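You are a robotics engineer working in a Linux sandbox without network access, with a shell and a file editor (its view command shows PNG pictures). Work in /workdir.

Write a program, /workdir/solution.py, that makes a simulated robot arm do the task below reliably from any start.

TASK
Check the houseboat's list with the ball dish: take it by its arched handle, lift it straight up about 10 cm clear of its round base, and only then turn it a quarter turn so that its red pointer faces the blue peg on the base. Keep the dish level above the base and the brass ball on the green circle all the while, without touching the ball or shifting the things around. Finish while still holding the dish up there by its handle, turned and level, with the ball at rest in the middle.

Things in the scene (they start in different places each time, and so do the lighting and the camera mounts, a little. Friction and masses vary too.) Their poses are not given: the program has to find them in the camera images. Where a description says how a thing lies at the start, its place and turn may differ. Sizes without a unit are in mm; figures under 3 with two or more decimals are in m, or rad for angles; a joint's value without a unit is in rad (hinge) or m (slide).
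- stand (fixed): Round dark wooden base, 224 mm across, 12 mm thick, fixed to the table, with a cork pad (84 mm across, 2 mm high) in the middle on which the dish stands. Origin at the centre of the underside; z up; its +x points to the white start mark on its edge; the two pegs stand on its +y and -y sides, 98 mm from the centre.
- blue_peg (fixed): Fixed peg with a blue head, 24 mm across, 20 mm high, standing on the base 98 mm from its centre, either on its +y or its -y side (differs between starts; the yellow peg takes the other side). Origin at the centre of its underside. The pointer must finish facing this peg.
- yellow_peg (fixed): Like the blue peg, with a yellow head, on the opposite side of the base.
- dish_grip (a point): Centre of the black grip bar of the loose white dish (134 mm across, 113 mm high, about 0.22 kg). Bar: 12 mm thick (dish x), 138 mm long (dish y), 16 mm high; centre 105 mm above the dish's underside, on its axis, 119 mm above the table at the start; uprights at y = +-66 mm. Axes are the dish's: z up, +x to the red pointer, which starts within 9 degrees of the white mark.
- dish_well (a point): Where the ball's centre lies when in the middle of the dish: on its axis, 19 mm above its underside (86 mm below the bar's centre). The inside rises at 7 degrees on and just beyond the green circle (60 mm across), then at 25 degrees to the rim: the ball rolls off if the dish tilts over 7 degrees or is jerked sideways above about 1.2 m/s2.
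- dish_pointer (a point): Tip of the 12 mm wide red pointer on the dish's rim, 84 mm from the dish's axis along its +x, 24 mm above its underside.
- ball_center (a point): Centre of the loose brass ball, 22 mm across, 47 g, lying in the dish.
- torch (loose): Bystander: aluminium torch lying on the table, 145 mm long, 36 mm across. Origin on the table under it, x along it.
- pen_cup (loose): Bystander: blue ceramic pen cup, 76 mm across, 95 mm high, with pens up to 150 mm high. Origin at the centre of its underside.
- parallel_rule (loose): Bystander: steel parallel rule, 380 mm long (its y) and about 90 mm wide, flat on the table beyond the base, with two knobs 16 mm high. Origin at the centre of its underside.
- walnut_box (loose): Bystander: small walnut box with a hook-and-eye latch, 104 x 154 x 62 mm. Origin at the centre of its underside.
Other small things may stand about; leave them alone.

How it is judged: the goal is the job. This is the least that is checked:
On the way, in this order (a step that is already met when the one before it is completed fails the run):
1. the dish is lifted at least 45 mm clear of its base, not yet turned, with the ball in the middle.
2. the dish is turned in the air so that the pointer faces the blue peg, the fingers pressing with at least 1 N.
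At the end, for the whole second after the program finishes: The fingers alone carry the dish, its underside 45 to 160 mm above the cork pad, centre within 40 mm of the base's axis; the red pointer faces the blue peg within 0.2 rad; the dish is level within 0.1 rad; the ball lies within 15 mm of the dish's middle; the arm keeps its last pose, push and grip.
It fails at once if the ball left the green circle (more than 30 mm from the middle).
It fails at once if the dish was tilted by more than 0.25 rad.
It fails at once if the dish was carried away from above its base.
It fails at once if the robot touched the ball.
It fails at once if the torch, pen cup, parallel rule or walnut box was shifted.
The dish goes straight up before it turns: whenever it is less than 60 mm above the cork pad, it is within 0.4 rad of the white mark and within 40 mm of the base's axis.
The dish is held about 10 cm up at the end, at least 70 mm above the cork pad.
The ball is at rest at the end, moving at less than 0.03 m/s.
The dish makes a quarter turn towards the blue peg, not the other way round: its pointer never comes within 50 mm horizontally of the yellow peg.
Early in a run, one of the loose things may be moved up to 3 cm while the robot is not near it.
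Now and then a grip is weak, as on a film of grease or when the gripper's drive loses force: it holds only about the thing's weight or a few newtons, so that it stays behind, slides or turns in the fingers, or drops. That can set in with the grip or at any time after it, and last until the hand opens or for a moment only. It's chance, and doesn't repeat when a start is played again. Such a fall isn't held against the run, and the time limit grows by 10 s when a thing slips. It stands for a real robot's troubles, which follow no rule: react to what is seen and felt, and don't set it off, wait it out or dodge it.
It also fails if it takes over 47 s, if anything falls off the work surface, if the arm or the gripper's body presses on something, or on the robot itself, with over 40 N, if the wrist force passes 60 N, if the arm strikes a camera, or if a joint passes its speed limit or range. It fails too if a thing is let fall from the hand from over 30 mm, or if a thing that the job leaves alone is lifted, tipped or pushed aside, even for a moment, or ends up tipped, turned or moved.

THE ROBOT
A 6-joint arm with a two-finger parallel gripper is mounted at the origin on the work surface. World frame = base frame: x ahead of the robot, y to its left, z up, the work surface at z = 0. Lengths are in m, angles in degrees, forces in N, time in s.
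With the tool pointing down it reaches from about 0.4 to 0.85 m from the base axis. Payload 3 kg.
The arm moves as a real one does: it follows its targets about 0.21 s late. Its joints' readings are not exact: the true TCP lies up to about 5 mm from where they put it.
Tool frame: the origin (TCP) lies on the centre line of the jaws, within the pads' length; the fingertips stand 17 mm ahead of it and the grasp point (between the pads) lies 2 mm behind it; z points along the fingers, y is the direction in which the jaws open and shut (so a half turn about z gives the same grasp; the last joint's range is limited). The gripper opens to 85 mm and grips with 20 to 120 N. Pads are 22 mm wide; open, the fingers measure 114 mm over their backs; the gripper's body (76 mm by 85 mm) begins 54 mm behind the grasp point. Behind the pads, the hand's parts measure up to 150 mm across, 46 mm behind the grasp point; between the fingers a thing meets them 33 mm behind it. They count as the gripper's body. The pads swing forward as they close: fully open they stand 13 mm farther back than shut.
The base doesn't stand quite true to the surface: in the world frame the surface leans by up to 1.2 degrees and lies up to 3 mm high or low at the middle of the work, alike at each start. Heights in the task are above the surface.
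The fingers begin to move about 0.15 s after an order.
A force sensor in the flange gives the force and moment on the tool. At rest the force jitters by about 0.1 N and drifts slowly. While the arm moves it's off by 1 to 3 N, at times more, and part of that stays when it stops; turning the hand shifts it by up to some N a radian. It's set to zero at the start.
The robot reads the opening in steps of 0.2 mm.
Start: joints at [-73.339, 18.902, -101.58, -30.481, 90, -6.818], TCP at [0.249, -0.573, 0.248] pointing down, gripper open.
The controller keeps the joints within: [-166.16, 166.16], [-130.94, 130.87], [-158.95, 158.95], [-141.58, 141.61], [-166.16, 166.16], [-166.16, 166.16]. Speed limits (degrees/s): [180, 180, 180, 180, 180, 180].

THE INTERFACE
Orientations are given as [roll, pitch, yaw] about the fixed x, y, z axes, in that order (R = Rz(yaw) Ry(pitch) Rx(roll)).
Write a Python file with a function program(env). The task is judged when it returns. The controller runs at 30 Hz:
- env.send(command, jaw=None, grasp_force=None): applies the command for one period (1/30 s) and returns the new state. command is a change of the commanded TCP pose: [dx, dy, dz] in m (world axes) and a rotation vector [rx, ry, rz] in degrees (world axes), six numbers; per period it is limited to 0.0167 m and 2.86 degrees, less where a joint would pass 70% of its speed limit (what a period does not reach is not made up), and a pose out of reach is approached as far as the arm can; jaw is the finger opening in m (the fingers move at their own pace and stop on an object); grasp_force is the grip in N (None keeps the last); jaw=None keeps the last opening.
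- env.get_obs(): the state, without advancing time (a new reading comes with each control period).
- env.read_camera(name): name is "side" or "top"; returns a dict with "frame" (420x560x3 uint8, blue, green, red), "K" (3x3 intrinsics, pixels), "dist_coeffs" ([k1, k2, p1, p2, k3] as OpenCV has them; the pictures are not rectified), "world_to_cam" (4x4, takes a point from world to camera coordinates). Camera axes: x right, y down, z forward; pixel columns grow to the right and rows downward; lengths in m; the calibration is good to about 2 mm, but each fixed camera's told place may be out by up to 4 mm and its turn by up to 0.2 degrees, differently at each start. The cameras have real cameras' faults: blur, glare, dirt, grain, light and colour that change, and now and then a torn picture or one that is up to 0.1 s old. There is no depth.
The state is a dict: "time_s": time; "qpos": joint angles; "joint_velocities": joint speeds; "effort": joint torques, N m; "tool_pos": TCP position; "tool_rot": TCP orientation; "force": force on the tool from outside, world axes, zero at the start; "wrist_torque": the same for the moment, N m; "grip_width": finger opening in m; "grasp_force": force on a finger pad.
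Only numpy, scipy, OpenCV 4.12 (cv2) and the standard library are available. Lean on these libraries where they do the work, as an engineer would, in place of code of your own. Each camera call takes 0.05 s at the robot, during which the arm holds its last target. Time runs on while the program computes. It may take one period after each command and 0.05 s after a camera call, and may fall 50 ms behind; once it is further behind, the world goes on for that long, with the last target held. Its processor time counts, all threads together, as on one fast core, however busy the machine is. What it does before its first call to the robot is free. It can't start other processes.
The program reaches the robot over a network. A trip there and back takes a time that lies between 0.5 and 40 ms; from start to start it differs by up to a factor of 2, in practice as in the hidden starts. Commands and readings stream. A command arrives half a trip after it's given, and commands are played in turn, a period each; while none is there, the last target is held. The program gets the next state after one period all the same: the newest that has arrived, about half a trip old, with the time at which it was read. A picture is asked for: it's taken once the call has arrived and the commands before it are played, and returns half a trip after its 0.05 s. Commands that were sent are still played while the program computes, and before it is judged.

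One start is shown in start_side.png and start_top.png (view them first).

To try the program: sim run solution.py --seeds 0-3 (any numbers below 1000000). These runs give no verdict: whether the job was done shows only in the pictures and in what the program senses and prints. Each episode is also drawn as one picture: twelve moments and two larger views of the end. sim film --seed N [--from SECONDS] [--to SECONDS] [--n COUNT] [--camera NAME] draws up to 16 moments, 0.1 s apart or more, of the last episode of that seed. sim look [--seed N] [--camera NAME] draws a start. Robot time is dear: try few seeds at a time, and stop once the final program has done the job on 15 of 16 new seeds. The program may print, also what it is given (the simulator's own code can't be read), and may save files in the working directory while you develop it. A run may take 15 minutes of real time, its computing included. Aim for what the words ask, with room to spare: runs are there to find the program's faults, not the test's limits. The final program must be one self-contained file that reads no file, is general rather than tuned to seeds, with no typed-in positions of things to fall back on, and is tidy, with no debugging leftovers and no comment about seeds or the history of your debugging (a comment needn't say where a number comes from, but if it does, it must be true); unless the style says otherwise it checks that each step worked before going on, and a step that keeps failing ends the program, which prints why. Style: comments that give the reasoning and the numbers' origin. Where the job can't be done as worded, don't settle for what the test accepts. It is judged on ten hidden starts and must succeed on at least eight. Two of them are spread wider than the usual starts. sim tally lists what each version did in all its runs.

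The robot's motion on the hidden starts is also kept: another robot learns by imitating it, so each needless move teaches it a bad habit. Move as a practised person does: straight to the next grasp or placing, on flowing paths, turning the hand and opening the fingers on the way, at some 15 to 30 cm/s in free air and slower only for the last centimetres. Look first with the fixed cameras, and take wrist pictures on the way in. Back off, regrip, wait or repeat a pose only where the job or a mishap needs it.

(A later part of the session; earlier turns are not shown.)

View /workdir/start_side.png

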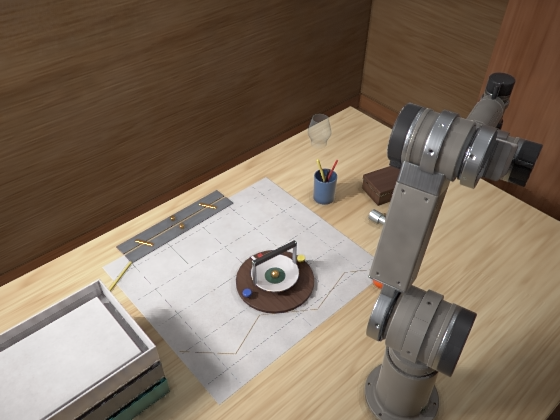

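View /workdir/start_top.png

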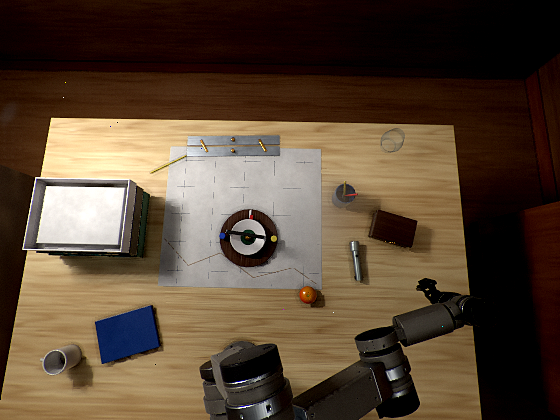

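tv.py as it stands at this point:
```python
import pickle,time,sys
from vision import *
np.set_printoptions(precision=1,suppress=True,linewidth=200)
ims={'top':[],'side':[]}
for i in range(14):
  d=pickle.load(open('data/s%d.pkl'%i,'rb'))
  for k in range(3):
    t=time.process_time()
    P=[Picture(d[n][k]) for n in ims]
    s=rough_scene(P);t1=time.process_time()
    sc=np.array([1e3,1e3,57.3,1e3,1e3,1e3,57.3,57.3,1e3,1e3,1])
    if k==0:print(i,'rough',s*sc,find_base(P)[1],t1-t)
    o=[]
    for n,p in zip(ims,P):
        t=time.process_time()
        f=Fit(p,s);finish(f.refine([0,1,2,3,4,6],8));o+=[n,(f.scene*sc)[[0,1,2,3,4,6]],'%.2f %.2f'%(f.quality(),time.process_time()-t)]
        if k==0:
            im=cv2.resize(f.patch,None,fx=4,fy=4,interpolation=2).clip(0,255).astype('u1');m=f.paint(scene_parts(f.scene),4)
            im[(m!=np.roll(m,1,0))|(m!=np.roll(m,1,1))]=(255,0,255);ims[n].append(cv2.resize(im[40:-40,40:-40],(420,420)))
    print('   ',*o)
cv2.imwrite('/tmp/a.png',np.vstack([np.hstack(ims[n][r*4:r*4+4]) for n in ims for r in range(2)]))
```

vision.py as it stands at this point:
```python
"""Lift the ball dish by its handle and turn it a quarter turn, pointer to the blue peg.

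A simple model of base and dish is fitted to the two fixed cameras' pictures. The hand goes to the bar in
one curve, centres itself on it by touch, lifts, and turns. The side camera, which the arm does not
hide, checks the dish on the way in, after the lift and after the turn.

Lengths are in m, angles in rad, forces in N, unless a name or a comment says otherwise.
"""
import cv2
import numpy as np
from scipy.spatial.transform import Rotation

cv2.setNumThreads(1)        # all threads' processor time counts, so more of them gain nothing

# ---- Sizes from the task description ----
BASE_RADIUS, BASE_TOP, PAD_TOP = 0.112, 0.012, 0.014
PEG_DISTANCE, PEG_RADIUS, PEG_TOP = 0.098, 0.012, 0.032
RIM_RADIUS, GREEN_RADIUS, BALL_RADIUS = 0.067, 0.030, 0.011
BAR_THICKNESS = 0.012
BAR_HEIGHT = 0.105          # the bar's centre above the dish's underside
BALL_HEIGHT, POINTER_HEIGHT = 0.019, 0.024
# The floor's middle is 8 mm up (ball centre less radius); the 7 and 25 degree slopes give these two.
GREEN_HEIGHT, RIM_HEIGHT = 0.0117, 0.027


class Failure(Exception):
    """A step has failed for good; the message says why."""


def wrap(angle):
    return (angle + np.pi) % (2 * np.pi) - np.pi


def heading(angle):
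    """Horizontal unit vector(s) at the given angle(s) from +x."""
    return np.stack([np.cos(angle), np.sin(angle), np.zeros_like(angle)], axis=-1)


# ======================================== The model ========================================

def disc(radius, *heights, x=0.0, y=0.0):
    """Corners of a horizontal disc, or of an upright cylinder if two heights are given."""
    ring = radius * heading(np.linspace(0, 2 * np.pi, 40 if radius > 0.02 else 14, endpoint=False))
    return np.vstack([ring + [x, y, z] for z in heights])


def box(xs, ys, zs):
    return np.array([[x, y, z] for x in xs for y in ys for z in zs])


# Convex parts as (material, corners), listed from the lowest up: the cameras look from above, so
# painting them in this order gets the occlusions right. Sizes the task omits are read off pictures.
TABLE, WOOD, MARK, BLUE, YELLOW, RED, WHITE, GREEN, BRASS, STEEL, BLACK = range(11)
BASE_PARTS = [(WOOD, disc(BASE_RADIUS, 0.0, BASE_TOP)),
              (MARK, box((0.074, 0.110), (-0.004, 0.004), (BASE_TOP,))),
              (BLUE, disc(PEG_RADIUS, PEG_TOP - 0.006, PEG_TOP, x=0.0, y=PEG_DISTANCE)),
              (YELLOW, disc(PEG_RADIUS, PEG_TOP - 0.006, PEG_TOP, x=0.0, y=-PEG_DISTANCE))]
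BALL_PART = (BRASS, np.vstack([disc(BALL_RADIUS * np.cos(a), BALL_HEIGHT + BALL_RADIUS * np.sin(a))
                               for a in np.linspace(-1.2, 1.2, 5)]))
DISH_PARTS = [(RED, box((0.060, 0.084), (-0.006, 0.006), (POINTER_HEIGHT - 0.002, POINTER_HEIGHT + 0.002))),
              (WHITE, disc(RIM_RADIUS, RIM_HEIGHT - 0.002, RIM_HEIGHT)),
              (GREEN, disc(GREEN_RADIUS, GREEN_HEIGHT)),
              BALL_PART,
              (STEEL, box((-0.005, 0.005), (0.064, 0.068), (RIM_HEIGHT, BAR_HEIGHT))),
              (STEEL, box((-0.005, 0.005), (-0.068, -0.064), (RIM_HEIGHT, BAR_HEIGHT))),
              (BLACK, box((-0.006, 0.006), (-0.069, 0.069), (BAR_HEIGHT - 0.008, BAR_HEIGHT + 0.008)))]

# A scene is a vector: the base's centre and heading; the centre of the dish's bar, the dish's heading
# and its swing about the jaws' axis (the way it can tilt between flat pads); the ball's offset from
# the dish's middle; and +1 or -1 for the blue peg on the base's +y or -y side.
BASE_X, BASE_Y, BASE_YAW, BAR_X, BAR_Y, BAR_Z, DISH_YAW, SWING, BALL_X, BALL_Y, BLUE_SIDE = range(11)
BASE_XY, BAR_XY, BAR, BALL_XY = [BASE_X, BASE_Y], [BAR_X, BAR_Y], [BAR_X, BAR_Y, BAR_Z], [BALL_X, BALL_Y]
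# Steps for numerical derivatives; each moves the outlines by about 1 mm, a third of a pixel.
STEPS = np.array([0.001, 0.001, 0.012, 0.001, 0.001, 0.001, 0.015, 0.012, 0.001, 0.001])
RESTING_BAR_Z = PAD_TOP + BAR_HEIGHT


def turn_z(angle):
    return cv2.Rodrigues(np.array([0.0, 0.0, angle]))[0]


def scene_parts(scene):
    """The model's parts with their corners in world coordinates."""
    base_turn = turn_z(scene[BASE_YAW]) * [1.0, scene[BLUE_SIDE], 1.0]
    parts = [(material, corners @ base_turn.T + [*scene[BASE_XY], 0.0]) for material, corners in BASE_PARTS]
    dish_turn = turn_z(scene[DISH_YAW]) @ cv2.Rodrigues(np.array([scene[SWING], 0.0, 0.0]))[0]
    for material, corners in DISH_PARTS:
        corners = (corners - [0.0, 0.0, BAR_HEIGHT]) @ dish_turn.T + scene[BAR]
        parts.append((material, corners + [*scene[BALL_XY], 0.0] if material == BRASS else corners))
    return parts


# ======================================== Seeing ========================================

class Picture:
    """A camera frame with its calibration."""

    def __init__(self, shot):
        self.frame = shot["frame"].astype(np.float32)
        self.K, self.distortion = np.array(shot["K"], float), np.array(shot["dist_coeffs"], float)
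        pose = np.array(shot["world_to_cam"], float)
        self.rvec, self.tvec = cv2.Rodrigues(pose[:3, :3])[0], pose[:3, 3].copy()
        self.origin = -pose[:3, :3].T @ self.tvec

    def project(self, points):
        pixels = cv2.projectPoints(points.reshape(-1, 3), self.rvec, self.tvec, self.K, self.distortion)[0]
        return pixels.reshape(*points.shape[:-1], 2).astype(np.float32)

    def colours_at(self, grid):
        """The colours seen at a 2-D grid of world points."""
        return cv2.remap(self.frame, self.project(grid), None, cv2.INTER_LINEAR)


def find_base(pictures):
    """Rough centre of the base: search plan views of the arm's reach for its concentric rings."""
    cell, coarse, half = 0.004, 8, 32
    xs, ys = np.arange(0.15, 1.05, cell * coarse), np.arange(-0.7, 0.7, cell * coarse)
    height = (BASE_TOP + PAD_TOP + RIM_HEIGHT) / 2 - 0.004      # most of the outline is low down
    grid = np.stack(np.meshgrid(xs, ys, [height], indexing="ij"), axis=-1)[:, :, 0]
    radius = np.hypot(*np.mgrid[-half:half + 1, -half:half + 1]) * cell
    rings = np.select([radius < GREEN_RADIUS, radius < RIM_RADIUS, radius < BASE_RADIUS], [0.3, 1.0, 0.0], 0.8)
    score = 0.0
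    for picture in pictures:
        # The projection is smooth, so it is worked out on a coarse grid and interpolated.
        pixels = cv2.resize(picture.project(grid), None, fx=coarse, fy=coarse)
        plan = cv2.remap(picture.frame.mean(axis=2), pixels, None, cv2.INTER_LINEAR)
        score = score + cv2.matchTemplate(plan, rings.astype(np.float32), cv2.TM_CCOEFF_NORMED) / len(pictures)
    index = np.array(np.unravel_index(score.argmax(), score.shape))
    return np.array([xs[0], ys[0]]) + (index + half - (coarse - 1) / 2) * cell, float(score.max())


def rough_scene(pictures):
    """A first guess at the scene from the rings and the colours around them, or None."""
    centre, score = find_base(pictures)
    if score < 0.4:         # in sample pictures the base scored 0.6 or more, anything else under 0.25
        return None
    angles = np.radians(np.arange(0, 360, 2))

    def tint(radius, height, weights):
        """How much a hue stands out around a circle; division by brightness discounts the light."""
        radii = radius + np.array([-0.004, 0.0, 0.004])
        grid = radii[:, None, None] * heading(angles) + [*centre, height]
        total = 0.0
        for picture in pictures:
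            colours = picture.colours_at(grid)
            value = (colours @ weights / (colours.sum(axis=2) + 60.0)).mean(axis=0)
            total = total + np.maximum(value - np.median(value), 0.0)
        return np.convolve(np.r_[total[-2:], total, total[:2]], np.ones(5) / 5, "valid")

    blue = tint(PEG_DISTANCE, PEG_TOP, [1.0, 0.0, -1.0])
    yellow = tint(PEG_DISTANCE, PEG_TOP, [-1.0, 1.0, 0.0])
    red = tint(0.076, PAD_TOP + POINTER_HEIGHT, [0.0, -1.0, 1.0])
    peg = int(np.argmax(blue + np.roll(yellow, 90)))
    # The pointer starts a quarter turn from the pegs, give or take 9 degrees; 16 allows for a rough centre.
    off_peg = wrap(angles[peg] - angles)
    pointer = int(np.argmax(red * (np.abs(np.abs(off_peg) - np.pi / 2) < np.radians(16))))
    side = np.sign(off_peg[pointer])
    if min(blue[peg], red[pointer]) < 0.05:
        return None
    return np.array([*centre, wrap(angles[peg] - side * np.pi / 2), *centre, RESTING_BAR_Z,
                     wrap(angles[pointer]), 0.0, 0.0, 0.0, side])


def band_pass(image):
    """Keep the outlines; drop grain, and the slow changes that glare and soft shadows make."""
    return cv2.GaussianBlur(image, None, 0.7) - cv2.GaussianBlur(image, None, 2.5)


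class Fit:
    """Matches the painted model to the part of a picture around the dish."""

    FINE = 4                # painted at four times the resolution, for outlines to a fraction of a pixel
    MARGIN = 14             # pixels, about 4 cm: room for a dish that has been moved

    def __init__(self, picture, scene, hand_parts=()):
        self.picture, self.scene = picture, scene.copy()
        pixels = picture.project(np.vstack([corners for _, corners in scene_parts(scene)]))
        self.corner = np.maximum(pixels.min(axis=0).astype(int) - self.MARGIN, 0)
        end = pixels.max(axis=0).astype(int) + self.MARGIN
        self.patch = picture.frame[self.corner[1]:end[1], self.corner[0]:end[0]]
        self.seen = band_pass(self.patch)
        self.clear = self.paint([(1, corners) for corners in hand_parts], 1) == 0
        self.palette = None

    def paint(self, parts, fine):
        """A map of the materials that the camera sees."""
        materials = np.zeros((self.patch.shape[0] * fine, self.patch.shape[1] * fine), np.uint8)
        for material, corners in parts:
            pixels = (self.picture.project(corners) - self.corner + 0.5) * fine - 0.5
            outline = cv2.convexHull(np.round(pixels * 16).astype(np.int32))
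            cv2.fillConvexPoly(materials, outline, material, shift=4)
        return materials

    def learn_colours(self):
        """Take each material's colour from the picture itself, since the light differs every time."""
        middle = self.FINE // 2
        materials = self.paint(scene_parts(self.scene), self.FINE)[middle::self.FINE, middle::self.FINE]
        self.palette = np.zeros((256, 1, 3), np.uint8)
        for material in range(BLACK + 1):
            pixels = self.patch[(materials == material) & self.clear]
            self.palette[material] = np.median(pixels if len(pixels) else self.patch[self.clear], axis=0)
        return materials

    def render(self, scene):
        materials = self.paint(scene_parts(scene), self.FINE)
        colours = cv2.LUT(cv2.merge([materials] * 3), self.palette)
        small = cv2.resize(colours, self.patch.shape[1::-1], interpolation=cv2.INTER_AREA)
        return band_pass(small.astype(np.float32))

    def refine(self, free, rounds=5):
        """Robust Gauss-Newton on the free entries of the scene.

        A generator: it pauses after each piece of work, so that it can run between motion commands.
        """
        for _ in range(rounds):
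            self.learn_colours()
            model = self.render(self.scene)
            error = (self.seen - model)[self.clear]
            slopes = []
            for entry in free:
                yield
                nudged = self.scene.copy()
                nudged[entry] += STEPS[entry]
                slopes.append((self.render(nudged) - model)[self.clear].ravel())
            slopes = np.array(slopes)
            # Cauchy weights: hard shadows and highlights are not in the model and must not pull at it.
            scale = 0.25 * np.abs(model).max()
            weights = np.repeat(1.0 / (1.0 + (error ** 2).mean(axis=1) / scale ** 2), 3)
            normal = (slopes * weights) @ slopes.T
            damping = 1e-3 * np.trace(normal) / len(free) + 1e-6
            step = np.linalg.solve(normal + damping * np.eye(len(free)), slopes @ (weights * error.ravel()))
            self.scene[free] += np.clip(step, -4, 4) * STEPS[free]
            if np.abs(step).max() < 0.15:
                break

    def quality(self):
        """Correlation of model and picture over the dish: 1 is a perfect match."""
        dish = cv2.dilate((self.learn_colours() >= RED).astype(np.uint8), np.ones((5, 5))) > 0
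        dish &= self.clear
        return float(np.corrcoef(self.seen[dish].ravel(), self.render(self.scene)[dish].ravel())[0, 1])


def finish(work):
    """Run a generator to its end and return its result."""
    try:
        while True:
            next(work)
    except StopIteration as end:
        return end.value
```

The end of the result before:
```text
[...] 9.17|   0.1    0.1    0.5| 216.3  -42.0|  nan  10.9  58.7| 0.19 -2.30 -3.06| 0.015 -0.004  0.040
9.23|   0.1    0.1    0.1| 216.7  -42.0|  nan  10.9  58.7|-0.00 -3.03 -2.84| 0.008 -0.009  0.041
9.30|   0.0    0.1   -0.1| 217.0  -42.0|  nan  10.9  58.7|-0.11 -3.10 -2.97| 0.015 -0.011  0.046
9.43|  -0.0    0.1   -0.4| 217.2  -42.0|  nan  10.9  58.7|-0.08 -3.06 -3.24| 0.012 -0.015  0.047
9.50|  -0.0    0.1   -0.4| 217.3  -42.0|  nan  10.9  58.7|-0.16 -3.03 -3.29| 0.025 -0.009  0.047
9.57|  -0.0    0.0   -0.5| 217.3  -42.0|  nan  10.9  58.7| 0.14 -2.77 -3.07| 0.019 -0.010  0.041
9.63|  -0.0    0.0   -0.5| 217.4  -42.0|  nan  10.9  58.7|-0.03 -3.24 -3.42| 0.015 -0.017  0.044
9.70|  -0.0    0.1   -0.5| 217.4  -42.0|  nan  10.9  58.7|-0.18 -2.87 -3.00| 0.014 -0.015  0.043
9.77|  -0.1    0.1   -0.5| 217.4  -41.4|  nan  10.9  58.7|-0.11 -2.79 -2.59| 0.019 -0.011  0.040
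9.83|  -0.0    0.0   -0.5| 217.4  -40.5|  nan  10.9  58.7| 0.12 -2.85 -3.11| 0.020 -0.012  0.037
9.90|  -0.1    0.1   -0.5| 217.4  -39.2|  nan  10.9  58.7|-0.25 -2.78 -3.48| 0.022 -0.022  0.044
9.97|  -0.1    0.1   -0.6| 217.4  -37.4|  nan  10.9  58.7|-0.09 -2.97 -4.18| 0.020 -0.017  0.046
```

```bash
cd /workdir; cat > th.py <<'E'
import pickle,sys
from vision import *
exec(open('m1.py').read())
np.set_printoptions(precision=1,suppress=True,linewidth=200)
sc=np.array([1e3,1e3,57.3,1e3,1e3,1e3,57.3,57.3,1e3,1e3,1]);ims=[]
def hand_parts(o):
    R=Rotation.from_euler('xyz',o['tool_rot'],degrees=True).as_matrix();w=o['grip_width']/2+0.016
    return [b@R.T+o['tool_pos'] for b in (box((-.016,.016),(-w,w),(-.025,.021)),box((-.025,.025),(-.07,.07),(-.025,-.08)),box((-.045,.045),(-.045,.045),(-.055,-.3)))]
for fn in sys.argv[1:]:
    L=pickle.load(open(fn,'rb'));bar,fits=locate([Picture(x[2]) for x in L['pics'][:2]]);s0=fits[1].scene;print(s0*sc)
    og=L['pics'][3][1]
    for k,(n,o,r) in enumerate(L['pics'][2:]):
        s=s0.copy()
        if k>0: s[BAR]+=o['tool_pos']-og['tool_pos'];s[DISH_YAW]+=np.radians(o['tool_rot'][2]-og['tool_rot'][2])
        f=Fit(Picture(r),s,hand_parts(o));finish(f.refine([3,4,6] ,6));a=(f.scene-s)*sc;q=f.quality();finish(f.refine([8,9] ,6));b=(f.scene-s)*sc
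        g=Fit(Picture(r),s,hand_parts(o));finish(g.refine([3,4,6,7] ,6))
        print('%.2f'%o['time_s'],a[[3,4,6]],b[8:10],'%.2f'%q,((g.scene-s)*sc)[[3,4,6,7]])
        if k in(0,1,2,9):
            im=cv2.resize(f.patch,None,fx=4,fy=4,interpolation=2).clip(0,255).astype('u1');m=f.paint(scene_parts(f.scene),4)+20*cv2.resize(f.clear.astype('u1'),None,fx=4,fy=4,interpolation=0)
            im[(m!=np.roll(m,1,0))|(m!=np.roll(m,1,1))]=(255,0,255);ims.append(cv2.resize(im,(420,480)))
cv2.imwrite('/tmp/a.png',np.vstack([np.hstack(ims[r*4:r*4+4]) for r in range(2)]))
E
python3 th.py logs/*.pkl
```

View /tmp/a.png

```text
[499.9 -33.  -54.2 498.8 -27.6 119.  -48.8   0.    0.    0.   -1. ]
3.03 [-0.9  0.6 -0.2] [ 1.2 -0.9] 0.86 [-0.9  0.6 -0.1  0. ]
7.60 [-4.   4.1  1.4] [ 0.8 -0.6] 0.87 [-4.3  3.7  2.   0.4]
9.49 [-4.1  4.6  0.1] [-0.1  0.1] 0.81 [-3.9  4.9  0.  -0.3]
11.66 [-4.3  3.6  1.2] [5.  2.1] 0.81 [-4.1  3.4  1.3 -0.3]
11.82 [-4.4  3.4  0.9] [ 5.5 -0.6] 0.80 [-4.4  3.3  1.  -0. ]
11.99 [-4.4  3.5  1. ] [3.9 1.7] 0.80 [-4.5  3.4  1.   0.2]
12.15 [-4.4  3.4  0.9] [5.2 0.9] 0.80 [-4.5  3.5  1.   0.2]
12.32 [-4.4  3.4  0.9] [4.6 1.1] 0.80 [-4.4  3.5  1.   0.1]
12.48 [-4.4  3.5  0.9] [5.3 0.4] 0.80 [-4.4  3.4  0.9  0.1]
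12.65 [-4.5  3.4  0.9] [4.4 1.1] 0.80 [-4.4  3.4  0.9 -0. ]
12.81 [-4.5  3.4  0.8] [4.4 0.9] 0.80 [-4.4  3.5  1.   0. ]
[603.4 160.5  50.7 605.5 160.2 119.   48.2   0.    0.    0.    1. ]
2.94 [0. 0. 0.] [-5.8  1.9] 0.89 [ 0.3 -0.2  0.   0.3]
7.50 [-1.2 -2.2  1. ] [-3.4 -1. ] 0.91 [-1.  -2.4  1.   0.3]
9.40 [-0.6 -1.6  1.7] [-1.6 -0.7] 0.83 [-0.  -2.6  1.4  1.3]
11.57 [-1.8  7.3  0.1] [-0.8  1.6] 0.77 [-1.4  7.8 -0.6  0.7]
11.73 [-1.9  7.4  0.6] [-0.6  1.4] 0.78 [-1.5  8.  -0.4  0.9]
11.89 [-1.9  7.4  0.7] [-0.5  1.5] 0.78 [-1.6  7.9  0.1  0.7]
12.06 [-1.9  7.3  1. ] [-0.6  1.5] 0.77 [-1.4  7.9  0.   0.8]
12.22 [-2.   7.4  0.7] [-0.5  1.5] 0.78 [-1.6  8.  -0.   0.8]
12.38 [-1.9  7.3  0.8] [-0.6  1.5] 0.77 [-1.5  7.9  0.3  0.8]
12.55 [-1.9  7.3  0.9] [-0.8  1.7] 0.77 [-1.6  7.8  0.3  0.7]
12.72 [-1.9  7.3  0.9] [-0.6  1.6] 0.77 [-1.5  7.9  0.1  0.8]
```

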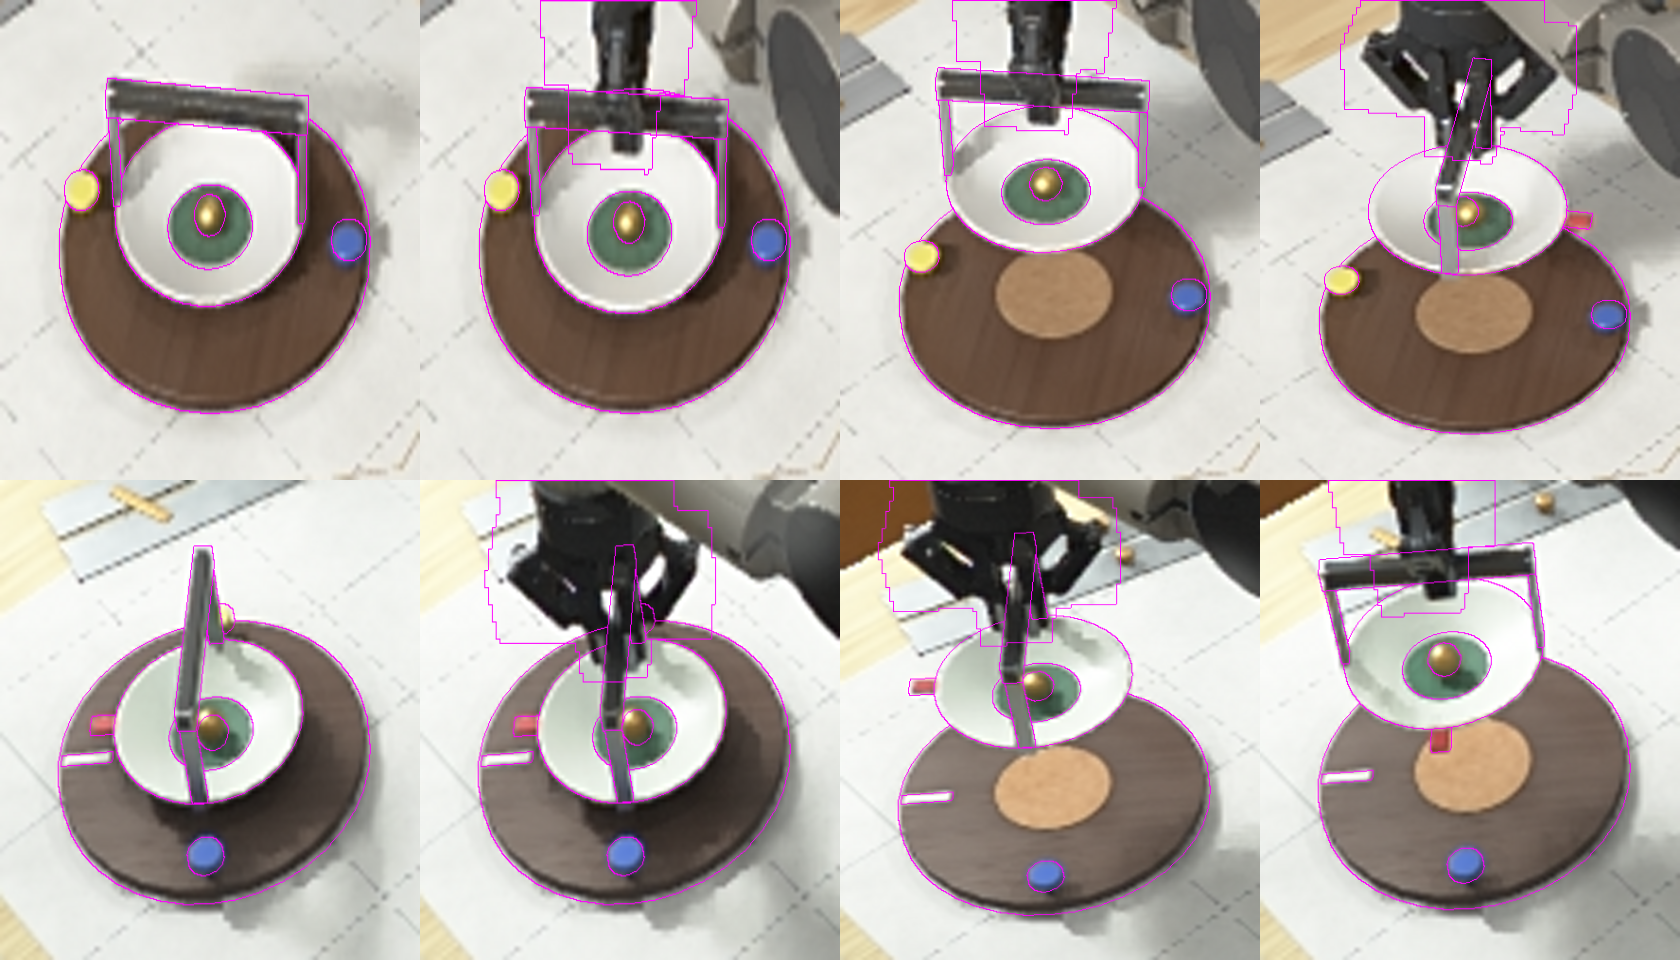

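```bash
cd /workdir; python3 - <<'E'
s=open('vision.py').read()
s=s.replace("TABLE, WOOD, MARK, BLUE, YELLOW, RED, WHITE, GREEN, BRASS, STEEL, BLACK = range(11)","TABLE, WOOD, CORK, MARK, BLUE, YELLOW, RED, WHITE, GREEN, BRASS, STEEL, BLACK = range(12)")
s=s.replace("              (MARK, box","              (CORK, disc(PAD_RADIUS, PAD_TOP)),\n              (MARK, box")
s=s.replace("BASE_RADIUS, BASE_TOP, PAD_TOP = 0.112, 0.012, 0.014","BASE_RADIUS, BASE_TOP, PAD_RADIUS, PAD_TOP = 0.112, 0.012, 0.042, 0.014")
s=s.replace("x=0.0, y=PEG","y=PEG").replace("x=0.0, y=-PEG","y=-PEG").replace("*heights, x=0.0, y=0.0","*heights, y=0.0").replace("ring + [x, y, z]","ring + [0.0, y, z]")
s=s.replace("    height = (BASE_TOP + PAD_TOP + RIM_HEIGHT) / 2 - 0.004      # most of the outline is low down\n","    height = 0.022          # between the base's edge and the dish's rim\n")
# scene vector without ball
a=s.index("# A scene is a vector");b=s.index("RESTING_BAR_Z =")
s=s[:a]+'''# A scene is a vector: the base's centre and heading; the centre of the dish's bar, the dish's heading
# and its swing about the jaws' axis (the one way it can tilt between flat pads); and +1 or -1 for the
# blue peg on the base's +y or -y side.
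BASE_X, BASE_Y, BASE_YAW, BAR_X, BAR_Y, BAR_Z, DISH_YAW, SWING, BLUE_SIDE = range(9)
BASE_XY, BAR_XY, BAR = [BASE_X, BASE_Y], [BAR_X, BAR_Y], [BAR_X, BAR_Y, BAR_Z]
# Steps for numerical derivatives; each moves the outlines by about 1 mm, a third of a pixel.
STEPS = np.array([0.001, 0.001, 0.012, 0.001, 0.001, 0.001, 0.015, 0.012])
'''+s[b:]
s=s.replace("wrap(angles[pointer]), 0.0, 0.0, 0.0, side]","wrap(angles[pointer]), 0.0, side]")
a=s.index("def scene_parts");b=s.index("# ======================================== Seeing")
s=s[:a]+'''def from_dish(scene, points):
    """World coordinates of points given in the dish's frame (origin at the middle of its underside)."""
    turn = turn_z(scene[DISH_YAW]) @ cv2.Rodrigues(np.array([scene[SWING], 0.0, 0.0]))[0]
    return (points - [0.0, 0.0, BAR_HEIGHT]) @ turn.T + scene[BAR]


def scene_parts(scene):
    """The model's parts with their corners in world coordinates."""
    turn = turn_z(scene[BASE_YAW]) * [1.0, scene[BLUE_SIDE], 1.0]
    return ([(material, corners @ turn.T + [*scene[BASE_XY], 0.0]) for material, corners in BASE_PARTS]
            + [(material, from_dish(scene, corners)) for material, corners in DISH_PARTS])


def hand_parts(state):
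    """Generous boxes around fingers, knuckles and body: where the hand may hide the dish."""
    turn = Rotation.from_euler("xyz", state["tool_rot"], degrees=True).as_matrix()
    backs = state["grip_width"] / 2 + 0.020
    boxes = (box((-0.020, 0.020), (-backs, backs), (-0.025, 0.021)),
             box((-0.025, 0.025), (-0.075, 0.075), (-0.080, -0.025)),
             box((-0.045, 0.045), (-0.045, 0.045), (-0.300, -0.055)))
    return [corners @ turn.T + state["tool_pos"] for corners in boxes]


'''+s[b:]
s=s.replace("def __init__(self, picture, scene, hand_parts=()):","def __init__(self, picture, scene, hidden_by=()):").replace("for corners in hand_parts], 1)","for corners in hidden_by], 1)")
a=s.index("    def refine(")
s=s[:a]+'''    def dish_mask(self, materials):
        """The visible pixels of the dish, with a border that takes in its outline."""
        return (cv2.dilate((materials >= RED).astype(np.uint8), np.ones((5, 5))) > 0) & self.clear

    def search(self, headings, palette):
        """Slide the painted dish over the picture at each heading and move the scene to the best match.

        The colours come from an earlier fit, as they cannot be learnt before the dish is found.
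        A generator, like refine.
        """
        self.palette = palette
        seen = self.seen * self.clear[..., None]
        probes = self.picture.project(self.scene[BAR] + 0.01 * np.array([[0, 0, -6], [1, 0, -6], [0, 1, -6]]))
        metres_per_pixel = 0.01 * np.linalg.inv((probes[1:] - probes[0]).T)
        matches = []
        for angle in headings:
            yield
            trial = self.scene.copy()
            trial[DISH_YAW] = angle
            mask = self.dish_mask(self.paint(scene_parts(trial), 1))
            x, y, width, height = cv2.boundingRect(mask.astype(np.uint8))
            template = (self.render(trial) * mask[..., None])[y:y + height, x:x + width]
            _, score, _, place = cv2.minMaxLoc(cv2.matchTemplate(seen, template, cv2.TM_CCORR))
            trial[BAR_XY] += metres_per_pixel @ (np.array(place) - [x, y])
            matches.append((score / np.linalg.norm(template), trial))
        self.scene = max(matches, key=lambda match: match[0])[1]

'''+s[a:]
s=s.replace('''        dish = cv2.dilate((self.learn_colours() >= RED).astype(np.uint8), np.ones((5, 5))) > 0
        dish &= self.clear
''','''        dish = self.dish_mask(self.learn_colours())
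''')
s=s.replace('''

def finish(work):''','''
    def ball(self):
        """The ball's offset from the dish's middle, or None if there is no brass on the green circle.

        Found by hue, because highlight and shadow make its brightness lopsided.
        """
        ticks = np.arange(-0.040, 0.0401, 0.001)
        grid = np.stack(np.meshgrid(ticks, ticks, [BALL_HEIGHT]), axis=-1)[:, :, 0]
        white = np.maximum(self.palette[WHITE, 0], 1).astype(np.float32)
        colours = self.picture.colours_at(from_dish(self.scene, grid)) / white
        brass = (colours[..., 2] - colours[..., 0]) / (colours.sum(axis=2) + 0.3)
        brass = cv2.GaussianBlur(brass - np.median(brass), None, 2.5) * (np.hypot(grid[..., 0], grid[..., 1]) < 0.040)
        self.brass_peak = brass.max()
        if brass.max() < 0.04:
            return None
        weights = np.maximum(brass - 0.5 * brass.max(), 0.0)
        return np.tensordot(weights, grid[..., :2], 2) / weights.sum()


def finish(work):''')
s+='''

def triangulate(fits):
    """The bar's centre from the cameras' lines of sight and its known height, by least squares.

    The stated calibration errors put a line of sight about 3 mm off; the table's lean and offset make
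    the height uncertain by about 2.5 mm.
    """
    normal = np.diag([0.0, 0.0, 0.0025 ** -2])
    total = normal @ [0.0, 0.0, RESTING_BAR_Z]
    for fit in fits:
        ray = fit.scene[BAR] - fit.picture.origin
        across = (np.eye(3) - np.outer(ray, ray) / (ray @ ray)) / 0.003 ** 2
        normal, total = normal + across, total + across @ fit.scene[BAR]
    return np.linalg.solve(normal, total)
'''
open('solution.py','w').write(s)
E
cat >> solution.py <<'E'


# ======================================== Moving ========================================

PERIOD = 1 / 30
ARM_LAG = 0.21              # s, given
WRIST_RANGE = np.radians(155)       # the last joint's 166 degrees, less a margin
TURN_RATE = np.radians(72)          # per s; the controller allows 86
TRAVEL_SPEED = 0.28                 # m/s in free air
TRAVEL_RAMP = 0.7                   # s to reach that speed or to stop
GRASP_DEPTH = 0.002         # the grasp point lies this far behind the TCP
CLEAR_OF_BAR = 0.045        # TCP this far above its grasp pose: the fingertips pass 18 mm over the bar
LIFT = 0.100
APPROACH_JAW = 0.050        # 19 mm of room on each side of the bar on the way down
FEELING_JAW = 0.036         # 12 mm on each side, for camera and arm errors together
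FEELING_SPEED = 0.024       # m/s of opening; a finger meets the bar at 12 mm/s, too slowly to upset the ball
LIGHT_GRIP, GRIP, RESCUE_GRIP = 20.0, 50.0, 110.0
GOOD_FIT = 0.6              # fits to sample pictures scored 0.75 to 0.95
ATTEMPTS = 4
TIME_LIMIT = 47.0


class Mishap(Exception):
    """Something went wrong that a fresh grasp can mend."""


def ease(fraction):
    """Minimum-jerk progress from 0 to 1; its peak speed is 1.875 times its mean."""
    u = np.clip(fraction, 0.0, 1.0)
    return u ** 3 * (10 - 15 * u + 6 * u * u)


def cruise(time, duration, ramp):
    """Progress from 0 to 1 at a steady speed between cosine-shaped ramps."""
    def run_up(t):
        t_ramp = np.clip(t, 0.0, ramp)
        return (t_ramp - ramp / np.pi * np.sin(np.pi * t_ramp / ramp)) / 2 + max(t - ramp, 0.0)
    return (run_up(time) - run_up(time - duration + ramp)) / (duration - ramp)


def ticks(duration):
    """The times at the ends of the control periods that cover a duration."""
    return PERIOD * np.arange(1, int(np.ceil(duration / PERIOD - 1e-6)) + 1)


class Arm:
    """Keeps the commanded pose (the hand always points down) and the recent readings."""

    def __init__(self, env):
        self.env = env
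        self.readings = [env.get_obs()]
        self.position = np.array(self.state["tool_pos"], float)
        self.yaw = np.radians(self.state["tool_rot"][2])
        self.jaw = self.state["grip_width"]
        self.work, self.result = None, None

    @property
    def state(self):
        return self.readings[-1]

    def step(self, position=None, yaw=None, jaw=None, force=None):
        """One control period towards the given pose, and a share of any image work in hand."""
        move = np.zeros(3) if position is None else position - self.position
        move *= 0.016 / max(np.linalg.norm(move), 0.016)        # the controller drops any excess
        turn = 0.0 if yaw is None else np.clip(yaw - self.yaw, -0.049, 0.049)
        self.position, self.yaw = self.position + move, self.yaw + turn
        self.jaw = self.jaw if jaw is None else jaw
        command = [*move, 0.0, 0.0, np.degrees(turn)]
        self.readings = self.readings[-30:] + [self.env.send(command, jaw=self.jaw, grasp_force=force)]
        try:
            for _ in range(4 if self.work else 0):      # pieces of about 4 ms: well within a period
                next(self.work)
        except StopIteration as end:
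            self.work, self.result = None, end.value

    def start_work(self, work):
        """Have a generator advanced during the coming steps; its result appears in self.result."""
        self.work, self.result = work, None

    def finish_work(self):
        if self.work:
            self.work, self.result = None, finish(self.work)
        return self.result

    def mean(self, key, count):
        return np.mean([reading[key] for reading in self.readings[-count:]], axis=0)

    def holds_bar(self):
        """The pads sink in by about 1 mm; empty, they shut completely."""
        return BAR_THICKNESS - 0.004 < self.state["grip_width"] < BAR_THICKNESS + 0.004

    def grasp_yaw(self, position, dish_yaw, turn):
        """Of the two yaws that put the jaws across the bar, the nearer one that leaves room to turn."""
        # With the hand down, the last joint is the first joint less the yaw, and the first joint
        # follows the hand's bearing to within a few degrees.
        bearing = wrap(np.arctan2(position[1], position[0]) - np.arctan2(self.position[1], self.position[0]))
        first_joint = np.radians(self.state["qpos"][0]) + bearing
        yaws = dish_yaw + np.pi * (np.arange(-3, 3) + 0.5)
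        usable = np.maximum(np.abs(first_joint - yaws), np.abs(first_joint - yaws - turn)) < WRIST_RANGE
        return min(yaws[usable], key=lambda yaw: abs(yaw - self.yaw))


class Job:
    """The task's steps.

    self.scene is the resting scene as the side camera sees it, calibration errors and all, so that
    later pictures can be compared with it closely. self.to_robot takes a point from there to where the
    arm has to go.
    """

    def __init__(self, env):
        self.env, self.arm = env, Arm(env)
        self.scene = self.palette = self.to_robot = self.peg_yaw = None
        self.gripped_at = self.gripped_yaw = self.empty_force = None

    # ---- Looking ----

    def survey(self):
        """Find base, dish and pegs with both cameras while the arm is out of the way."""
        for attempt in range(6):
            pictures = [Picture(self.env.read_camera(name)) for name in ("top", "side")]
            scene = rough_scene(pictures)
            if scene is None:
                continue
            top, side = (Fit(picture, scene) for picture in pictures)
            for fit in (top, side):
                finish(fit.refine([*BASE_XY, BASE_YAW, *BAR_XY, DISH_YAW]))
            fits = [fit for fit in (top, side) if fit.quality() > GOOD_FIT]
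            agree = len(fits) == 2 and np.linalg.norm(top.scene[BAR] - side.scene[BAR]) < 0.025
            if agree or (attempt >= 3 and len(fits) == 1):      # one camera will do if the other is blinded
                self.scene, self.palette = fits[-1].scene.copy(), side.palette
                for entry in (BASE_YAW, DISH_YAW):
                    self.scene[entry] = np.mean([fit.scene[entry] for fit in fits])
                self.to_robot = triangulate(fits) - self.scene[BAR]
                self.peg_yaw = self.scene[BASE_YAW] + self.scene[BLUE_SIDE] * np.pi / 2
                return
        raise Failure("the cameras do not show the dish and its base clearly")

    def look(self, expected, headings=None, free=(BAR_X, BAR_Y, DISH_YAW)):
        """Take a side picture now; return a generator that finds the dish in it (a Fit, or None)."""
        fit = Fit(Picture(self.env.read_camera("side")), expected, hand_parts(self.env.get_obs()))

        def work():
            yield from fit.search([expected[DISH_YAW]] if headings is None else headings, self.palette)
            yield from fit.refine(list(free))
            return fit if fit.quality() > GOOD_FIT else None
        return work()

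    def find_resting_dish(self):
        """After a mishap: see where the dish stands, once it and the ball have come to rest."""
        # It may have come down at any heading between its first and its last.
        turn = wrap(self.peg_yaw - self.scene[BASE_YAW])
        headings = self.scene[BASE_YAW] + turn * np.arange(-0.3, 1.31, 0.1)
        last, why = None, "the dish is not to be seen standing on its base"
        for _ in range(12):
            fit = finish(self.look(self.scene, headings if last is None else [last.scene[DISH_YAW]]))
            if fit and last and np.linalg.norm(fit.scene[BAR] - last.scene[BAR]) < 0.002:
                ball = fit.ball()
                if ball is not None and np.linalg.norm(ball) < 0.012:
                    self.scene = fit.scene
                    return
                why = "the ball is no longer in the middle of the dish"
            last = fit
        raise Failure(why)

    def look_at_held_dish(self):
        """A Fit of the dish in the hand and how far it has slid down; (None, 0) if it cannot be seen."""
        expected = self.scene.copy()
        expected[BAR] += self.arm.state["tool_pos"] - self.gripped_at
        expected[DISH_YAW] += self.arm.yaw - self.gripped_yaw
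        for _ in range(3):      # a picture may be torn
            fit = finish(self.look(expected, free=(BAR_X, BAR_Y, DISH_YAW, SWING)))
            if fit:
                # The fit keeps the expected height, so a dish that hangs lower seems nearer the camera.
                ray = fit.picture.origin - expected[BAR]
                return fit, (fit.scene - expected)[BAR_XY] @ ray[:2] * ray[2] / (ray[:2] @ ray[:2])
        return None, 0.0

    # ---- Grasping ----

    def reach(self):
        """Bring the open fingers down around the bar in one curve. False if the dish has been moved."""
        arm = self.arm
        goal = self.scene[BAR] + self.to_robot - [0.0, 0.0, GRASP_DEPTH]
        goal_yaw = arm.grasp_yaw(goal, self.scene[DISH_YAW], wrap(self.peg_yaw - self.scene[DISH_YAW]))
        distance, turn = np.linalg.norm((goal - arm.position)[:2]), abs(goal_yaw - arm.yaw)
        if distance > 0.010 or turn > 0.3:      # too far to shift with the bar between the fingers
            self.rise_to(goal[2] + CLEAR_OF_BAR)
        start, start_yaw, start_jaw = arm.position, arm.yaw, arm.jaw

        # Bearing and radius change evenly: an arc that keeps the hand within its range of reach.
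        ends = np.array([[np.hypot(p[0], p[1]), np.arctan2(p[1], p[0])] for p in (start, goal)])
        length = np.hypot(ends[1, 0] - ends[0, 0], ends[:, 0].mean() * (ends[1, 1] - ends[0, 1]))
        steady = max(length / TRAVEL_SPEED, turn / TURN_RATE, 0.15)
        ramp = min(TRAVEL_RAMP, steady)
        across = steady + ramp
        # The descent overlaps the end of the arc, which is over before the fingertips near the bar.
        drop = start[2] - goal[2]
        down = 0.3 + 1.875 * abs(drop) / 0.25
        times = ticks(down)
        overlap = PERIOD * np.count_nonzero(drop * (1 - ease(times / down)) > CLEAR_OF_BAR)
        down_from = max(across - overlap, 0.0) if drop > 0.020 else 0.0
        # Something may have moved the dish since the survey: look again when the hand is nearly there.
        look_at = across - 0.5 if distance > 0.15 else np.inf
        arm.start_work(None)
        unloaded = None

        for time in ticks(max(across, down_from + down)):
            progress = cruise(time, across, ramp)
            radius, bearing = ends[0] + progress * (ends[1] - ends[0])
            height = drop * (1 - ease((time - down_from) / down))
            jaw = start_jaw + progress * (APPROACH_JAW - start_jaw) if drop > 0.020 else start_jaw
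            jaw = min(jaw, np.interp(height, [0.002, 0.020, 0.021], [FEELING_JAW, APPROACH_JAW, 0.085]))
            arm.step(radius * heading(bearing) + [0.0, 0.0, goal[2] + height],
                     start_yaw + progress * (goal_yaw - start_yaw), jaw, LIGHT_GRIP)
            if time >= look_at:
                arm.start_work(self.look(self.scene))
                look_at = np.inf
            if arm.result and np.linalg.norm((arm.result.scene - self.scene)[BAR_XY]) > 0.005:
                print("The dish has been moved; aiming again.")
                self.scene = arm.result.scene
                return False
            if unloaded is None and time >= down_from:
                unloaded = arm.mean("force", 5)[2]
            if unloaded is not None and arm.mean("force", 2)[2] > unloaded + 8.0:   # motion errors reach 3 N
                self.rise_to(arm.state["tool_pos"][2] + 0.030)
                raise Mishap("a finger came down on something")
        return True

    def rise_to(self, height):
        start = self.arm.position
        if height > start[2] + 0.002:
            for time in ticks(0.5):
                self.arm.step(start + [0.0, 0.0, (height - start[2]) * ease(time / 0.5)])

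    def grip(self):
        """Close slowly, centring the hand on the bar by touch.

        The cameras and the arm's readings together may be several mm out. Closing regardless would tip
        and drag the dish by that much. The first finger to touch shows clearly in the wrist moment (1 N
        at 0.2 m, against 0.01 Nm of noise), and the opening at that instant tells how far off the bar is.
        """
        arm = self.arm
        along_bar, across_bar = heading(arm.yaw), heading(arm.yaw - np.pi / 2)      # the tool's x and y
        untouched = arm.mean("wrist_torque", 5) @ along_bar
        self.empty_force = arm.mean("force", 8)[2]
        centred = False
        for _ in ticks(2.5):
            arm.step(jaw=max(arm.jaw - FEELING_SPEED * PERIOD, 0.0))
            if arm.holds_bar() and arm.state["grasp_force"] > LIGHT_GRIP / 2:
                break
            moment = arm.state["wrist_torque"] @ along_bar - untouched
            offset = (arm.state["grip_width"] - BAR_THICKNESS) / 2
            if not centred and abs(moment) > 0.06 and offset > 0.0015:
                centred, start = True, arm.position
                shift = -np.sign(moment) * offset * across_bar
                self.to_robot = self.to_robot + shift
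                # The jaws wait while the arm makes up its lag; then the touching finger stays in place.
                for time in ticks(ARM_LAG):
                    arm.step(start + shift * ease(time / ARM_LAG))
        else:
            raise Mishap("the fingers got no firm hold of the bar")
        for time in ticks(0.15):        # by degrees, as a step in force jolts the dish
            arm.step(jaw=0.0, force=LIGHT_GRIP + (GRIP - LIGHT_GRIP) * min(time / 0.15, 1.0))
        self.gripped_at, self.gripped_yaw = np.array(arm.state["tool_pos"]), arm.yaw
        arm.start_work(self.look(self.scene))       # how it sits in the hand, to judge slips against

    # ---- Carrying ----

    def carry(self, position=None, yaw=None):
        """One step with the dish in hand, feeling for a slip."""
        self.arm.step(position, yaw)
        if not self.arm.holds_bar():
            raise Mishap("the dish slipped out of the fingers")
        if self.arm.mean("grasp_force", 3) < LIGHT_GRIP / 2:
            raise Mishap("the grip went slack")

    def settle(self):
        """Let the arm catch up with its target, so that the next picture shows it at rest."""
        for _ in ticks(ARM_LAG + 0.05):
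            self.carry()

    def lift(self):
        """Straight up in 1.3 s: 0.14 m/s and 0.35 m/s2 at the most, which adds little to the load."""
        start = self.arm.position
        for time in ticks(1.3):
            self.carry(start + [0.0, 0.0, LIFT * ease(time / 1.3)])
        gripped = self.arm.finish_work()
        if gripped:
            self.scene = gripped.scene
        self.settle()
        self.check_held(slide_allowed=0.005, at_end=False)

    def turn(self):
        """Turn to the blue peg, and bring a dish that stood off centre over the base's axis."""
        start, start_yaw = self.arm.position, self.arm.yaw
        angle = wrap(self.peg_yaw - self.scene[DISH_YAW])
        shift = np.append(self.scene[BASE_XY] - self.scene[BAR_XY], 0.0)
        if np.linalg.norm(shift) < 0.012:
            shift[:] = 0.0
        ramp = 0.6
        duration = max(abs(angle) / TURN_RATE, ramp) + ramp
        for time in ticks(duration):
            self.carry(start + shift * ease(time / duration), start_yaw + angle * cruise(time, duration, ramp))
        self.settle()
        # A grasp 8 mm off the bar's middle shifts the dish by 11 mm in the turn, which may look like a slide.
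        self.check_held(slide_allowed=0.014, at_end=True)

    def check_held(self, slide_allowed, at_end):
        """See that the dish hangs as it was gripped, level, with the ball in the middle.

        At the end, the pointer must also face the peg, and two pictures in a row must show that neither
        dish nor ball is moving. The bounds are about half of what the task allows.
        """
        last = None
        for _ in range(12):
            fit, slide = self.look_at_held_dish()
            if fit is None:
                print("The side camera cannot make out the dish; going by the feel of the grip.")
                return
            ball = fit.ball()
            print('DBG', '%.2f' % self.arm.state['time_s'], 'slide %.1f swing %.1f yaw %.1f q %.2f brass %.2f' % (slide*1e3, np.degrees(fit.scene[SWING]), np.degrees(wrap(fit.scene[DISH_YAW]-self.peg_yaw)), fit.quality(), fit.brass_peak), None if ball is None else np.round(ball*1e3,1))
            if slide > slide_allowed or (last and slide > last[0] + 0.0015):
                raise Mishap(f"the dish has slid {slide * 1000:.0f} mm down the fingers")
            if abs(fit.scene[SWING]) > 0.06:
                raise Mishap("the dish has tilted in the fingers")
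            if at_end and abs(wrap(fit.scene[DISH_YAW] - self.peg_yaw)) > 0.12:
                raise Mishap("the pointer does not face the blue peg")
            if ball is not None and np.linalg.norm(ball) < 0.010:
                if not at_end or (last and np.linalg.norm(ball - last[1]) < 0.002):
                    self.carry()
                    return
                last = slide, ball
            for _ in ticks(0.1):
                self.carry()
        raise Failure("the ball does not come to rest in the middle of the dish")

    # ---- Mending ----

    def set_down(self):
        """Put a badly held dish back the way it came: turn back while high, then lower it."""
        arm = self.arm
        start, start_yaw = arm.position, arm.yaw
        angle = self.gripped_yaw - start_yaw
        if abs(angle) > 0.05:
            ramp = 0.3
            duration = max(abs(angle) / TURN_RATE, ramp) + ramp
            for time in ticks(duration):
                arm.step(yaw=start_yaw + angle * cruise(time, duration, ramp), force=RESCUE_GRIP)
                if not arm.holds_bar():
                    return
        arm.step(force=RESCUE_GRIP)
        # A dish that has slid touches down early by that much. The last 8 mm before then are felt out
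        # slowly with a light grip, which gives way before the wrist is overloaded.
        slide = 0.0
        if start[2] - self.gripped_at[2] > 0.9 * LIFT:
            slide = max(self.look_at_held_dish()[1], 0.0)
        drop = max(start[2] - (self.gripped_at[2] + slide + 0.008), 0.0)
        duration = 0.3 + 1.875 * drop / 0.25
        for time in ticks(duration + 3.0):
            creep = 0.015 * max(time - 0.85 * duration, 0.0)
            height = max(start[2] - drop * ease(time / duration) - creep, self.gripped_at[2] - 0.001)
            arm.step(np.append(start[:2], height), force=RESCUE_GRIP if time < duration else LIGHT_GRIP)
            if arm.mean("force", 2)[2] > self.empty_force + 2.0:        # the pad is pushing back
                arm.step(np.append(start[:2], arm.state["tool_pos"][2]))
                return
            if not arm.holds_bar() or arm.state["tool_pos"][2] < self.gripped_at[2] + 0.0005:
                return

    def let_go(self):
        """Open the fingers, slowly at first so that a tilted dish settles gently."""
        width = self.arm.state["grip_width"]
        for time in ticks(0.5):
            self.arm.step(jaw=width + (FEELING_JAW - width) * ease(time / 0.5), force=LIGHT_GRIP)

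    def run(self):
        self.survey()
        for _ in range(ATTEMPTS):
            self.gripped_at = None
            try:
                while not self.reach():
                    pass
                self.grip()
                self.lift()
                self.turn()
                return
            except Mishap as mishap:
                print(f"At {self.arm.state['time_s']:.1f} s {mishap}.")
            self.arm.start_work(None)
            if self.gripped_at is not None and self.arm.holds_bar():
                self.set_down()
            self.let_go()
            if self.arm.state["time_s"] > TIME_LIMIT - 7.0:     # an attempt from here takes about 7 s
                raise Failure("there is no time for another attempt")
            self.find_resting_dish()
        raise Failure(f"no secure hold of the dish in {ATTEMPTS} attempts")


def program(env):
    try:
        Job(env).run()
        print("Done: the dish is held up, level, with its pointer towards the blue peg.")
    except Failure as failure:
        print(f"Stopped: {failure}.")
E
cat solution.py logwrap.py > dev.py; sim run dev.py --seeds 0-3
```

```text
seed 0: ran (10.99 s, 0.2 s of it while the program computed)
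  peaks (forces smoothed over 0.04 s; joint_speed as a share of its limit): {'wrist_N': 19.61, 'joint_speed': 0.4}
  printed:
    DBG 7.06 slide 0.1 swing -0.7 yaw 95.6 q 0.82 brass 0.17 [ 0.3 -1.2]
    DBG 9.42 slide -0.6 swing -0.4 yaw 0.6 q 0.82 brass 0.17 [2.6 1. ]
    DBG 9.58 slide -0.5 swing -0.3 yaw 0.5 q 0.81 brass 0.17 [2.6 0.9]
    Done: the dish is held up, level, with its pointer towards the blue peg.
    LOG logs/61094261.pkl
seed 1: ran (11.98 s, 0.29 s of it while the program computed)
  peaks (forces smoothed over 0.04 s; joint_speed as a share of its limit): {'wrist_N': 3.9, 'joint_speed': 0.4}
  printed:
    DBG 7.97 slide -1.0 swing 1.1 yaw -91.5 q 0.86 brass 0.19 [-0.8  0.6]
    DBG 10.28 slide 4.7 swing 0.5 yaw -1.4 q 0.80 brass 0.19 [2.5 0. ]
    DBG 10.51 slide 4.8 swing 0.6 yaw -1.4 q 0.80 brass 0.19 [ 2.5 -0. ]
    Done: the dish is held up, level, with its pointer towards the blue peg.
    LOG logs/77156754.pkl
seed 2: ran (10.77 s, 0.23 s of it while the program computed)
  peaks (forces smoothed over 0.04 s; joint_speed as a share of its limit): {'wrist_N': 7.41, 'joint_speed': 0.4}
  printed:
    DBG 6.83 slide 0.4 swing -0.3 yaw -92.3 q 0.88 brass 0.18 [ 0.9 -1.4]
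    DBG 9.14 slide -0.7 swing 0.4 yaw 1.8 q 0.91 brass 0.16 [-5.2 -1.6]
    DBG 9.31 slide -0.7 swing 0.3 yaw 1.8 q 0.90 brass 0.16 [-5.3 -1.4]
    Done: the dish is held up, level, with its pointer towards the blue peg.
    LOG logs/55089624.pkl
seed 3: ran (10.24 s, 0.15 s of it while the program computed)
  peaks (forces smoothed over 0.04 s; joint_speed as a share of its limit): {'wrist_N': 10.32, 'joint_speed': 0.4}
  printed:
    DBG 6.43 slide 0.9 swing -0.5 yaw -84.6 q 0.80 brass 0.21 [-1.2 -0.7]
    DBG 8.67 slide 0.7 swing 0.2 yaw -0.1 q 0.87 brass 0.20 [-0.2  0.9]
    DBG 8.83 slide 0.8 swing 0.1 yaw -0.1 q 0.87 brass 0.21 [-0.4  1. ]
    Done: the dish is held up, level, with its pointer towards the blue peg.
    LOG logs/59674284.pkl
seed 0 drawn, picture: /workdir/pics/film_20_0.png
seed 1 drawn, picture: /workdir/pics/film_20_1.png
seed 2 drawn, picture: /workdir/pics/film_20_2.png
seed 3 drawn, picture: /workdir/pics/film_20_3.png
4 run
```

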